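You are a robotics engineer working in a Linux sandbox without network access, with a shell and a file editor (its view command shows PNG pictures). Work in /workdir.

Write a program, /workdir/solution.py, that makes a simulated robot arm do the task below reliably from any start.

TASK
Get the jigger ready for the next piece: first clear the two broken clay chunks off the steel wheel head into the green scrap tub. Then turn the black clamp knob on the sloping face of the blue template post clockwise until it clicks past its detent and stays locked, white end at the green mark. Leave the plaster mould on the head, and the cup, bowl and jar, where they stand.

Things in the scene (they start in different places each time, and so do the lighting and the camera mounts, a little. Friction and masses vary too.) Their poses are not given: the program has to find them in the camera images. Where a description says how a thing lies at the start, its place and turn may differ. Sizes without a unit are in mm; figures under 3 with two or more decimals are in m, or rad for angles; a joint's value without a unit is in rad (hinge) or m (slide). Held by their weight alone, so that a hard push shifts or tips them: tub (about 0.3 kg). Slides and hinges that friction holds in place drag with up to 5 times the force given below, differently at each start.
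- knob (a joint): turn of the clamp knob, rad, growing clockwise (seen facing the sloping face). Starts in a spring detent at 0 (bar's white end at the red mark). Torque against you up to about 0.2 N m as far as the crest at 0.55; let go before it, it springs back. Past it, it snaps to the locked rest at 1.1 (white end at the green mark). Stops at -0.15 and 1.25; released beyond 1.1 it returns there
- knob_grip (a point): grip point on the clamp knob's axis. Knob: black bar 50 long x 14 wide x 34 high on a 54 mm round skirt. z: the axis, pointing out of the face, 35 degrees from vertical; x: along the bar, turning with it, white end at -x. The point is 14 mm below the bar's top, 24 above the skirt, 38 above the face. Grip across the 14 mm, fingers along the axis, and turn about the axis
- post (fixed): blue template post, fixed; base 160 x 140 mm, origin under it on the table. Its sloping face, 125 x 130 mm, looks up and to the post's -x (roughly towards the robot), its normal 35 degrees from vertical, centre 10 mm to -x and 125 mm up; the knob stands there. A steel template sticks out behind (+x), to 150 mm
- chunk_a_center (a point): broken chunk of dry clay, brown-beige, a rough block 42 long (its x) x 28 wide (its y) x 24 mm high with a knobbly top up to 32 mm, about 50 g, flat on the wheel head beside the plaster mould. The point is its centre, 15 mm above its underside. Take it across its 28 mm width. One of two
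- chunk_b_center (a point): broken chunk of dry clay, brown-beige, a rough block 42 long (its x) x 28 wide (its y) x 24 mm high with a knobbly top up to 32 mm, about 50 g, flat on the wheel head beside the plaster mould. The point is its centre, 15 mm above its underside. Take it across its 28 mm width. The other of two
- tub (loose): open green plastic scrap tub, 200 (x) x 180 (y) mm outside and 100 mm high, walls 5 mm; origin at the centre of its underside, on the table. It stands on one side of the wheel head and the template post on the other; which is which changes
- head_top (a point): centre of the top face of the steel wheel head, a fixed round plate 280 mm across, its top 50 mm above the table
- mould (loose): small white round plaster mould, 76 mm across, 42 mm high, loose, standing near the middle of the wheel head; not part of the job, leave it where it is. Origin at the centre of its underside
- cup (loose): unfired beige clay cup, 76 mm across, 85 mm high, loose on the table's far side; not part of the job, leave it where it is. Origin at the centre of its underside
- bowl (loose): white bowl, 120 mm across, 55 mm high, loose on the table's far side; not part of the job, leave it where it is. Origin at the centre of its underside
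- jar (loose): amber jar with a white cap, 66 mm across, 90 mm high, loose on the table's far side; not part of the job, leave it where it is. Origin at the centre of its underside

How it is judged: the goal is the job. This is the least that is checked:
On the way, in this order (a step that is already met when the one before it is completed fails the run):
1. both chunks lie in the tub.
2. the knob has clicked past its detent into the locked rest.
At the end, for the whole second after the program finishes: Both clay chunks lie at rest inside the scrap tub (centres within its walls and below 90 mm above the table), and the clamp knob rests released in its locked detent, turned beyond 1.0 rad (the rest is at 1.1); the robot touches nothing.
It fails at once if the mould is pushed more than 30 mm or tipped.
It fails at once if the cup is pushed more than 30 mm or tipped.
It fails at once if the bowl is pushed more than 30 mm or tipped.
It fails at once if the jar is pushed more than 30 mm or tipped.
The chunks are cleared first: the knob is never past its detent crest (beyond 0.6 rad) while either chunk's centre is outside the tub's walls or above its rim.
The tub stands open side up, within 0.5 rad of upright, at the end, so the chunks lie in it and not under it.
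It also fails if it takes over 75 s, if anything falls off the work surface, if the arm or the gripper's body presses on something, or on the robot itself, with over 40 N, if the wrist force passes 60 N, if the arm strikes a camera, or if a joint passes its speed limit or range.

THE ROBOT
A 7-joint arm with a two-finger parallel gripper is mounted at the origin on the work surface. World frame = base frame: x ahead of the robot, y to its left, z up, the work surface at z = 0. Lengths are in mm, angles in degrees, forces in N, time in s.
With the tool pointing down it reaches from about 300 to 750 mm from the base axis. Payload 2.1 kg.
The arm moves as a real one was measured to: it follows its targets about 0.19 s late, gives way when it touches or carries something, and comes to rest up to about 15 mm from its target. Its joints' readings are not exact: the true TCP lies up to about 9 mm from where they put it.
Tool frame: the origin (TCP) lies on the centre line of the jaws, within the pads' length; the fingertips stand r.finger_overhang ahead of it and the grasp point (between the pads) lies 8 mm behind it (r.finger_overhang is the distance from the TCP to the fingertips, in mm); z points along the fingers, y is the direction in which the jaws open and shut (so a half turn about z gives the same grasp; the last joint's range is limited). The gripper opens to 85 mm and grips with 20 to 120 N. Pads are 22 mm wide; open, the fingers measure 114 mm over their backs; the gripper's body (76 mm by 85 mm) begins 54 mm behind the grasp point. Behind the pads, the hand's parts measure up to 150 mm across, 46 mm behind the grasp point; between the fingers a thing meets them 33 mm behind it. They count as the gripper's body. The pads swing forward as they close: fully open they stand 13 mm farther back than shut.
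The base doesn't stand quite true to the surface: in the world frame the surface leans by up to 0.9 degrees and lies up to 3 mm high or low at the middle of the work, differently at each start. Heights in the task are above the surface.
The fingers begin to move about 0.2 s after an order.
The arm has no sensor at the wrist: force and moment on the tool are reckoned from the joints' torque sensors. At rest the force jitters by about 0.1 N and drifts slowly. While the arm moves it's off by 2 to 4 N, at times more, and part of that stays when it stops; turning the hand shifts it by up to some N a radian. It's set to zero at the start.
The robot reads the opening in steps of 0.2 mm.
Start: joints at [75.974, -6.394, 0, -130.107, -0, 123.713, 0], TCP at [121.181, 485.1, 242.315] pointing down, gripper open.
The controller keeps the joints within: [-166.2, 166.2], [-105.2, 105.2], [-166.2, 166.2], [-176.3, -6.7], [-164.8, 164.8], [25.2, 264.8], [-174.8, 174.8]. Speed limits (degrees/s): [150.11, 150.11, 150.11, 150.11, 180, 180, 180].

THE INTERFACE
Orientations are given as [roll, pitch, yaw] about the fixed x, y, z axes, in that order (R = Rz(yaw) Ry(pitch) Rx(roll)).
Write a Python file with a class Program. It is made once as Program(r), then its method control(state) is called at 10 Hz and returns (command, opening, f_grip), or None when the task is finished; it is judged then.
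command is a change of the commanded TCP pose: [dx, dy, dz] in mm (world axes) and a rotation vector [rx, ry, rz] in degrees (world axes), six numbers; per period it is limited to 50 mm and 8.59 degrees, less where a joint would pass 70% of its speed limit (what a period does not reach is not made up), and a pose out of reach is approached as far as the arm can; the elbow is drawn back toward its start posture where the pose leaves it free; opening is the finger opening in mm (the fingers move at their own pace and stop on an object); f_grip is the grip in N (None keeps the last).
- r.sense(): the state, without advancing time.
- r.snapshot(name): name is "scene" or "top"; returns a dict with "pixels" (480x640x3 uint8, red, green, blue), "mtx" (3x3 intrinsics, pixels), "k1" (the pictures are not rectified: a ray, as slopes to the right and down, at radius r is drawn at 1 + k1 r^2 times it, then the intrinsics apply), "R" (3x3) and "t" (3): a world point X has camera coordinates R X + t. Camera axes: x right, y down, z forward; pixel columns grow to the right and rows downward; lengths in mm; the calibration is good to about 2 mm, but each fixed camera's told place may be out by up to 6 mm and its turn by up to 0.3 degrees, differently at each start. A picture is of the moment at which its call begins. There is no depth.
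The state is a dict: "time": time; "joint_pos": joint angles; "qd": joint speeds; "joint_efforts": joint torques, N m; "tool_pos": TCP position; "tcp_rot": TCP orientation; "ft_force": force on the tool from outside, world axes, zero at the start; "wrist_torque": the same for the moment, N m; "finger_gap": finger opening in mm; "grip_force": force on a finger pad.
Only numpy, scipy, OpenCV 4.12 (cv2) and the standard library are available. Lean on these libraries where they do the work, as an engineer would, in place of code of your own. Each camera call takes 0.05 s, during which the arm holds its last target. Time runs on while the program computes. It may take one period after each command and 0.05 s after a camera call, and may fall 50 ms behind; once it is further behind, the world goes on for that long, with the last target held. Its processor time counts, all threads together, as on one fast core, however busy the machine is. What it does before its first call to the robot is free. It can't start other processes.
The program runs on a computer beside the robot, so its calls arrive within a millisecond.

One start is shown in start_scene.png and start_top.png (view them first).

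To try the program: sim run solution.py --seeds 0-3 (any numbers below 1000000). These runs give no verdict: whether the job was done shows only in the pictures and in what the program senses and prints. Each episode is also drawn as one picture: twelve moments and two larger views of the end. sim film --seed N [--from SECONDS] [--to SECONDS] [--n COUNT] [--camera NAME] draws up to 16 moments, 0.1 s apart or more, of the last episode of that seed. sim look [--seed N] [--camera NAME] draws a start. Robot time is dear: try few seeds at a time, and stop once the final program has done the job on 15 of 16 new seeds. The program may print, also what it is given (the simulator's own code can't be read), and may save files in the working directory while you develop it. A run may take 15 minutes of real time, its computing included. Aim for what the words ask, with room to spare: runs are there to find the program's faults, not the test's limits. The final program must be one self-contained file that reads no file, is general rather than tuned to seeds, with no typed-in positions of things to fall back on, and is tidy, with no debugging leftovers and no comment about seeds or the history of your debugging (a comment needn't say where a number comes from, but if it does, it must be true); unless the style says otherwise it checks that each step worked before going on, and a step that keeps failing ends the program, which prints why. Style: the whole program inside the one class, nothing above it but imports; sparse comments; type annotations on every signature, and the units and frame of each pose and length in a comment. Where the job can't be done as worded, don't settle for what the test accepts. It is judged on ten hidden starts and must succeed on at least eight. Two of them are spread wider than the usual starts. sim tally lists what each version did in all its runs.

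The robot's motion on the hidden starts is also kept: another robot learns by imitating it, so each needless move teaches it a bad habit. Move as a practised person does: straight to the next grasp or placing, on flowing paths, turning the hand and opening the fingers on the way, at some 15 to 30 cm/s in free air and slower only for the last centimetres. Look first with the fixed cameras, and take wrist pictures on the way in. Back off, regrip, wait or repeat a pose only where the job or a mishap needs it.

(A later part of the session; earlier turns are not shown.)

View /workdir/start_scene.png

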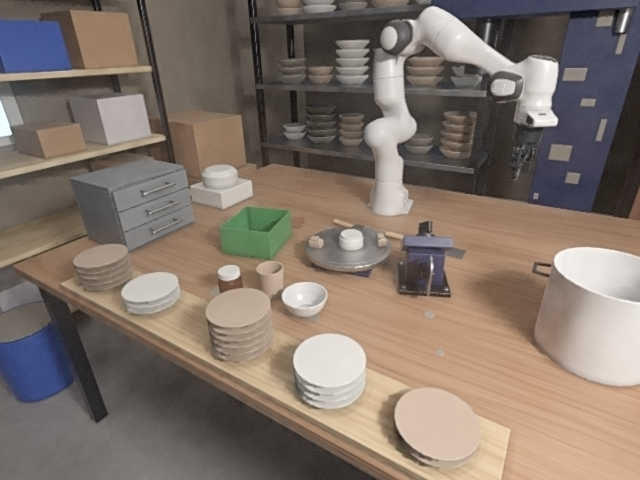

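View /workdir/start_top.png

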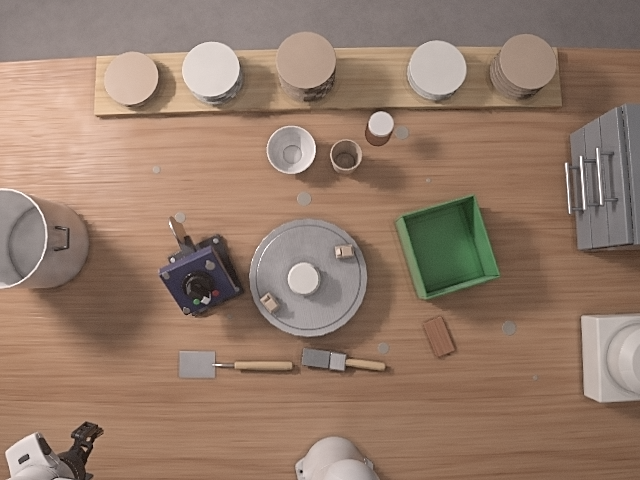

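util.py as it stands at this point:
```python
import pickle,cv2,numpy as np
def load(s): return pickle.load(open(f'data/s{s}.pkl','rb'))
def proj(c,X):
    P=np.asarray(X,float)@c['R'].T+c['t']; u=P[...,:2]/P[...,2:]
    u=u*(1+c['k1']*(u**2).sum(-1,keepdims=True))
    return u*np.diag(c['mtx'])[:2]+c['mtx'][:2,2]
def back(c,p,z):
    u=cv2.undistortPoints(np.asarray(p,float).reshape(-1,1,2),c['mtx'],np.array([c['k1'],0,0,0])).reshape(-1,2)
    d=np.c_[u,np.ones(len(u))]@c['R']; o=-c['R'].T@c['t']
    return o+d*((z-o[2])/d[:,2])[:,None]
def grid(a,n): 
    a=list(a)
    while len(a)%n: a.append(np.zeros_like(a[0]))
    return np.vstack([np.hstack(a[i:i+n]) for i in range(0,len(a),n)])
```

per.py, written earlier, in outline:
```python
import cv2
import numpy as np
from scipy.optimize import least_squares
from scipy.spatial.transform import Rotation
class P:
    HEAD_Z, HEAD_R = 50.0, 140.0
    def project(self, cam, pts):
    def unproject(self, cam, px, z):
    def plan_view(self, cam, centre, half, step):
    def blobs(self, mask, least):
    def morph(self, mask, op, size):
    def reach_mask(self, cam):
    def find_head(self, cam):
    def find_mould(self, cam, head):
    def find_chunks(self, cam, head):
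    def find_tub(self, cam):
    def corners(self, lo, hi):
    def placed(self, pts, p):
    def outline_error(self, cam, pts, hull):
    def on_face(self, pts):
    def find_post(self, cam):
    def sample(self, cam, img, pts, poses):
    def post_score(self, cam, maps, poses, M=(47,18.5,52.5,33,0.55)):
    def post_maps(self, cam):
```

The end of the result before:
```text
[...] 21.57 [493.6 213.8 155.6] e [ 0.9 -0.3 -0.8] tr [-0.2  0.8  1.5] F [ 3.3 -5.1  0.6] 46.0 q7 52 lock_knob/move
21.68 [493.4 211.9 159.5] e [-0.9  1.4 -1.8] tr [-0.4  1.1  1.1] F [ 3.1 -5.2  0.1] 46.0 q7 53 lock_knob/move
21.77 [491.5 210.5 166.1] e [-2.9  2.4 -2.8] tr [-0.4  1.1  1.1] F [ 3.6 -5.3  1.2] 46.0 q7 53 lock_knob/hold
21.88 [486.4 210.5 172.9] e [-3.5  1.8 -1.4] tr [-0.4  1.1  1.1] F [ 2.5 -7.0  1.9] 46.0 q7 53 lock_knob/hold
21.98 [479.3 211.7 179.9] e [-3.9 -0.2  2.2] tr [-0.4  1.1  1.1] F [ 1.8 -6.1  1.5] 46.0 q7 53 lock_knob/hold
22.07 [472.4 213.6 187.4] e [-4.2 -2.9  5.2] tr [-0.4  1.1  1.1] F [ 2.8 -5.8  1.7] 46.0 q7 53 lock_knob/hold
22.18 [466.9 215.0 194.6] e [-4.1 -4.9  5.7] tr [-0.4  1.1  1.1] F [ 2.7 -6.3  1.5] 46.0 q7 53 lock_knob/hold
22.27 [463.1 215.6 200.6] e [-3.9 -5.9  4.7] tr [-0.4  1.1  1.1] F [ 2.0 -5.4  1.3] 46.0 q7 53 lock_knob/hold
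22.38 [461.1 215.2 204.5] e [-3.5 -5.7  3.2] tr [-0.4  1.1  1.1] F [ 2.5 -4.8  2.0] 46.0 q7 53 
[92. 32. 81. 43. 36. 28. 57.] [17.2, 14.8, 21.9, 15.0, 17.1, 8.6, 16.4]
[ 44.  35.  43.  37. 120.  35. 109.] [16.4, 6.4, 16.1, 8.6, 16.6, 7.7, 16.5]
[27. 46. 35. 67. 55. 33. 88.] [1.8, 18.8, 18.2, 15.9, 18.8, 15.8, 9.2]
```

```bash
cd /workdir; cat > t7.py <<'E'
from util import *
from per import *
import sys
p=P();A=[]
for k in sys.argv[1:]:
    d=pickle.load(open(f'data/r{k}.pkl','rb'));C=[e for e in d['pics'] if e[0]=='clamp']
    for e,cam in((C[0],3),(C[1],3),(C[-1],2),(C[-1],3),((0,d['log'][-1][0],d['end'],0,C[-1][4]),2)):
        st,c=e[1],e[cam]; R=Rotation.from_euler('xyz',st['tcp_rot'],degrees=True); w=st['finger_gap']/2
        tip=11-57.2+np.sqrt(57.5**2-(w-5.7)**2);pos=st['tool_pos']+(e[4][:3] if cam==2 else 0)
        x,y=p.project(c,R.apply([0,0,30 if e[0]==0 else 0])+pos).astype(int)
        im=cv2.resize(cv2.getRectSubPix(c['pixels'],(61,61),(float(x),float(y)))[...,::-1],None,fx=6,fy=6,interpolation=cv2.INTER_CUBIC)
        im=(255*(im/255)**.6).astype(np.uint8)
        for s in(1,-1):
            q=p.project(c,R.apply(p.corners([-11,s*w,tip-37.5],[11,s*(w+8),tip]))+pos)
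            if cam==2: cv2.polylines(im,[cv2.convexHull(((q-[x,y]+30.5)*6).astype(np.int32))],True,(0,255,0))
        A.append(im)
cv2.imwrite('a.png',grid(A,5))
E
python3 t7.py 0 1 2; python3 - <<'E'
import pickle,numpy as np
np.set_printoptions(precision=0,suppress=True,linewidth=200)
for s in range(3):
    L=pickle.load(open(f'data/r{s}.pkl','rb'))['log'];print(s)
    for l in [l for l in L if 'knob' in l[5]][6::3]: print(round(l[0]['time'],1),l[0]['joint_pos'],l[0]['tool_pos'],l[0]['ft_force'],round(l[0]['finger_gap'],1),l[5])
E
```

View /workdir/a.png

```text
0
14.3 [ -33.   24.   -5. -117.    3.  141. -111.] [ 475. -361.   73.] [ 0. -0. -2.] 46.0 lock_knob/travel/move
14.6 [ -33.   16.   -4. -118.    3.  135. -110.] [ 479. -350.  141.] [-0. -1. -0.] 46.0 lock_knob/travel/move
14.9 [ -31.    6.   -1. -128.    4.  137. -104.] [ 471. -285.  165.] [ 0. -1. -0.] 46.0 lock_knob/travel/move
15.2 [ -27.   -3.    3. -140.    9.  144.  -95.] [ 465. -196.  168.] [ 1. -0. -0.] 46.0 lock_knob/travel/move
15.5 [ -23.  -11.    7. -150.   14.  150.  -87.] [ 458. -118.  176.] [ 1. -2. -1.] 46.0 lock_knob/travel/move
15.8 [ -17.  -18.   12. -157.   19.  156.  -76.] [454. -43. 187.] [ 0. -1.  1.] 46.0 lock_knob/travel/move
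16.1 [ -11.  -22.   19. -161.   23.  162.  -63.] [451.  33. 196.] [ 1. -1.  1.] 46.0 lock_knob/travel/move
16.4 [  -9.  -24.   29. -163.   24.  168.  -47.] [448. 110. 205.] [ 2. -2.  1.] 46.0 lock_knob/approach/approach/move
16.8 [ -11.  -24.   43. -163.   24.  174.  -30.] [442. 180. 209.] [ 2. -2.  1.] 46.0 lock_knob/approach/approach
17.1 [ -27.  -21.   60. -161.   16.  180.  -19.] [458. 199. 192.] [2. 0. 4.] 46.0 lock_knob/approach/approach
17.4 [ -53.  -16.   83. -157.    7.  185.  -12.] [484. 202. 161.] [ 1. -2.  1.] 46.0 lock_knob/approach/approach
17.7 [ -65.  -15.   93. -154.    3.  186.   -8.] [498. 209. 155.] [ 1. -2.  1.] 46.0 lock_knob/approach/approach
18.0 [ -66.  -15.   94. -154.    1.  186.   -6.] [498. 216. 155.] [ 2. -2.  2.] 46.0 lock_knob/approach/approach
18.3 [ -66.  -15.   94. -154.   -1.  186.   -4.] [496. 218. 154.] [ 2. -2.  1.] 46.0 lock_knob/approach/approach
18.6 [ -66.  -15.   94. -154.   -3.  186.   -3.] [498. 215. 155.] [ 2. -1.  3.] 46.0 lock_knob/approach/approach
18.9 [ -66.  -15.   93. -154.   -4.  186.   -2.] [498. 213. 156.] [ 2. -1.  1.] 46.0 lock_knob/approach/approach
19.2 [ -65.  -15.   92. -154.   -6.  186.   -1.] [495. 214. 155.] [ 2. -1.  2.] 46.0 lock_knob/clamp/clamp
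19.5 [ -64.  -15.   91. -154.   -7.  186.    0.] [494. 215. 154.] [ 5. -0. -1.] 16.8 lock_knob/clamp/clamp
19.9 [ -64.  -15.   91. -154.   -8.  186.    1.] [494. 215. 154.] [ 7.  1. -3.] 16.8 lock_knob/move
20.2 [ -64.  -15.   91. -155.   -7.  186.    8.] [494. 215. 155.] [ 9.  2. -7.] 16.8 lock_knob/move
20.5 [ -64.  -15.   93. -155.   -0.  186.   20.] [494. 215. 155.] [11.  1. -6.] 16.8 lock_knob/move
20.8 [ -64.  -15.   94. -154.    6.  186.   34.] [494. 215. 155.] [ 19.   2. -14.] 16.6 lock_knob/hold
21.1 [ -64.  -15.   95. -154.   10.  186.   46.] [494. 215. 155.] [ 25.   1. -20.] 16.6 lock_knob/hold
21.4 [ -64.  -15.   95. -154.   10.  186.   51.] [494. 215. 155.] [ 2. -5.  3.] 29.8 lock_knob/move
21.7 [ -61.  -15.   91. -155.    8.  186.   53.] [493. 212. 160.] [ 3. -5.  0.] 46.0 lock_knob/move
22.0 [ -39.  -15.   70. -157.    8.  184.   53.] [479. 212. 180.] [ 2. -6.  1.] 46.0 lock_knob/hold
22.3 [ -22.  -18.   54. -159.    8.  180.   53.] [463. 216. 201.] [ 2. -5.  1.] 46.0 lock_knob/hold
1
13.8 [ -29.   13.   -7. -134.    3.  148. -129.] [ 415. -306.   72.] [ 0.  1. -2.] 46.0 lock_knob/travel/move
14.1 [ -30.    4.   -6. -134.    3.  140. -127.] [ 422. -293.  140.] [1. 0. 1.] 46.0 lock_knob/travel/move
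14.4 [ -28.   -3.   -1. -140.    5.  139. -120.] [ 427. -229.  165.] [-0.  0. -0.] 46.0 lock_knob/travel/move
14.7 [ -23.   -9.    3. -147.   11.  142. -111.] [ 436. -142.  168.] [ 1.  0. -0.] 46.0 lock_knob/travel/move
15.0 [ -18.  -14.    8. -152.   17.  147. -101.] [448. -66. 175.] [-1.  0. -1.] 46.0 lock_knob/travel/move
15.3 [ -12.  -15.   12. -154.   21.  153.  -90.] [463.   8. 184.] [-0. -1.  0.] 46.0 lock_knob/travel/move
15.6 [  -6.  -15.   17. -154.   24.  159.  -78.] [476.  83. 195.] [-1. -1. -1.] 46.0 lock_knob/travel/move
15.9 [  -3.  -13.   24. -154.   23.  166.  -62.] [484. 158. 203.] [-1. -2. -0.] 46.0 lock_knob/travel/move
16.3 [ -10.   -7.   38. -149.    1.  173.  -30.] [500. 248. 208.] [-2.  0. -0.] 46.0 lock_knob/approach/approach/move
16.6 [ -20.   -1.   46. -143.  -31.  174.    0.] [515. 282. 205.] [-2. -0. -0.] 46.0 lock_knob/approach/approach
16.9 [ -15.    9.   39. -135.  -56.  173.   22.] [541. 302. 190.] [-2. -1. -0.] 46.0 lock_knob/approach/approach
17.2 [  -5.   16.   29. -129.  -63.  173.   27.] [560. 313. 158.] [-1.  1. -1.] 46.0 lock_knob/approach/approach
17.5 [   0.   18.   24. -127.  -64.  173.   28.] [567. 322. 149.] [-2. -1. -0.] 46.0 lock_knob/approach/approach
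17.8 [   4.   18.   21. -126.  -62.  173.   28.] [568. 328. 150.] [-2.  0.  0.] 46.0 lock_knob/approach/approach
18.1 [   8.   18.   18. -126.  -59.  173.   27.] [569. 330. 149.] [-2. -0. -1.] 46.0 lock_knob/approach/approach
18.4 [  11.   17.   15. -126.  -57.  173.   25.] [571. 331. 154.] [-2. -1. -0.] 46.0 lock_knob/approach/approach
18.7 [  14.   17.   12. -127.  -55.  173.   24.] [568. 331. 155.] [-1. -1. -1.] 46.0 lock_knob/clamp/clamp
19.0 [  17.   16.    9. -128.  -53.  174.   23.] [565. 330. 155.] [-1. -2. -0.] 32.7 lock_knob/clamp/clamp
19.3 [  19.   16.    7. -128.  -52.  175.   22.] [564. 331. 155.] [-1. -1. -0.] 13.0 lock_knob/move
19.7 [  22.   16.    4. -129.  -49.  175.   21.] [564. 331. 155.] [-3. -0. -0.] 13.0 lock_knob/move
20.0 [  26.   15.    0. -129.  -45.  176.   29.] [565. 330. 155.] [-3. -0. -1.] 13.0 lock_knob/move
20.3 [  31.   15.   -5. -130.  -39.  178.   43.] [565. 329. 155.] [-3. -0. -1.] 13.0 lock_knob/move
20.6 [  36.   15.  -10. -131.  -33.  179.   56.] [566. 328. 156.] [ 2.  2. -6.] 13.0 lock_knob/hold
20.9 [  40.   15.  -13. -132.  -28.  180.   63.] [566. 328. 156.] [ 2.  2. -7.] 13.0 lock_knob/hold
21.2 [  41.   15.  -14. -132.  -26.  180.   64.] [566. 327. 156.] [-3.  0. -2.] 26.3 lock_knob/move
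21.5 [  42.   15.  -15. -133.  -25.  181.   64.] [563. 329. 158.] [-4.  1. -2.] 46.0 lock_knob/move
21.8 [  45.   11.  -17. -135.  -25.  180.   64.] [553. 328. 181.] [-3.  1. -3.] 46.0 lock_knob/hold
22.1 [  46.    5.  -18. -138.  -26.  177.   64.] [536. 322. 209.] [-4.  1. -1.] 46.0 lock_knob/hold
2
14.9 [-34.  47.  -0. -77.   0. 124. -21.] [ 617. -416.   77.] [-2. -1. -2.] 46.0 lock_knob/travel/move
15.2 [-34.  39.  -0. -76.   0. 116. -21.] [ 613. -414.  167.] [-0. -1.  0.] 46.0 lock_knob/travel/move
15.5 [-34.  33.   0. -78.   0. 112. -21.] [ 606. -399.  233.] [-2. -2.  0.] 46.0 lock_knob/travel/move
15.8 [-31.  22.   2. -93.   0. 118. -20.] [ 592. -337.  242.] [-1. -1.  0.] 46.0 lock_knob/travel/move
16.1 [ -28.   10.    4. -112.    0.  128.  -16.] [ 566. -250.  238.] [-1. -1. -0.] 46.0 lock_knob/travel/move
16.4 [ -24.   -2.    6. -128.   -0.  135.  -10.] [ 532. -171.  239.] [-1. -1. -0.] 46.0 lock_knob/travel/move
16.7 [ -20.  -11.   10. -139.   -1.  140.   -4.] [505. -98. 239.] [-2. -2. -0.] 46.0 lock_knob/travel/move
17.0 [ -16.  -18.   15. -147.   -3.  143.    5.] [482. -24. 239.] [-1. -2. -1.] 46.0 lock_knob/travel/move
17.3 [ -11.  -23.   22. -151.   -4.  144.   15.] [460.  51. 240.] [-2. -1.  1.] 46.0 lock_knob/travel/move
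17.6 [  -7.  -26.   30. -153.   -7.  145.   27.] [439. 125. 241.] [-0. -2. -0.] 46.0 lock_knob/travel/move
17.9 [  -5.  -26.   39. -152.  -11.  144.   40.] [416. 198. 238.] [-2. -1. -0.] 46.0 lock_knob/travel/move
18.2 [  -4.  -24.   49. -147.  -17.  141.   53.] [392. 270. 242.] [-0. -1.  0.] 46.0 lock_knob/approach/approach/move
18.6 [  -6.  -16.   60. -138.  -29.  133.   68.] [373. 339. 239.] [-2.  0. -0.] 46.0 lock_knob/approach/approach/move
18.9 [  -8.   -3.   63. -134.  -44.  129.   79.] [390. 357. 219.] [-2. -0.  0.] 46.0 lock_knob/approach/approach
19.2 [  -3.    8.   55. -131.  -55.  128.   85.] [418. 350. 179.] [-1. -0. -1.] 46.0 lock_knob/approach/approach
19.5 [   4.   12.   47. -130.  -58.  128.   88.] [423. 348. 152.] [-1. -1. -1.] 46.0 lock_knob/clamp/clamp
19.8 [  10.   12.   42. -130.  -58.  128.   88.] [425. 347. 151.] [-15.  -3.  10.] 18.0 lock_knob/clamp/clamp
20.2 [  16.   11.   35. -130.  -57.  129.   88.] [425. 347. 151.] [-5. -3.  2.] 16.1 lock_knob/move
20.5 [  20.   10.   32. -130.  -56.  129.   92.] [425. 347. 151.] [-5. -4.  3.] 16.1 lock_knob/move
20.8 [  24.   10.   27. -130.  -55.  130.  106.] [425. 347. 151.] [-6. -5.  3.] 16.1 lock_knob/move
21.1 [  29.   10.   23. -130.  -55.  130.  125.] [425. 347. 151.] [-7. -4.  2.] 16.1 lock_knob/hold
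21.4 [  32.    9.   19. -130.  -54.  130.  142.] [425. 347. 151.] [-7. -4.  2.] 16.1 lock_knob/hold
21.7 [  35.    9.   16. -130.  -54.  131.  149.] [425. 347. 151.] [-7. -4.  3.] 16.1 lock_knob/hold
22.0 [  37.    9.   13. -130.  -54.  132.  150.] [428. 350. 151.] [-2. -2. -1.] 46.0 lock_knob/move
22.3 [  40.    8.   12. -130.  -51.  132.  149.] [420. 362. 166.] [-1. -0. -1.] 46.0 lock_knob/hold
22.6 [  43.    4.   12. -130.  -48.  129.  148.] [402. 373. 198.] [-2. -2. -1.] 46.0 lock_knob/hold
```

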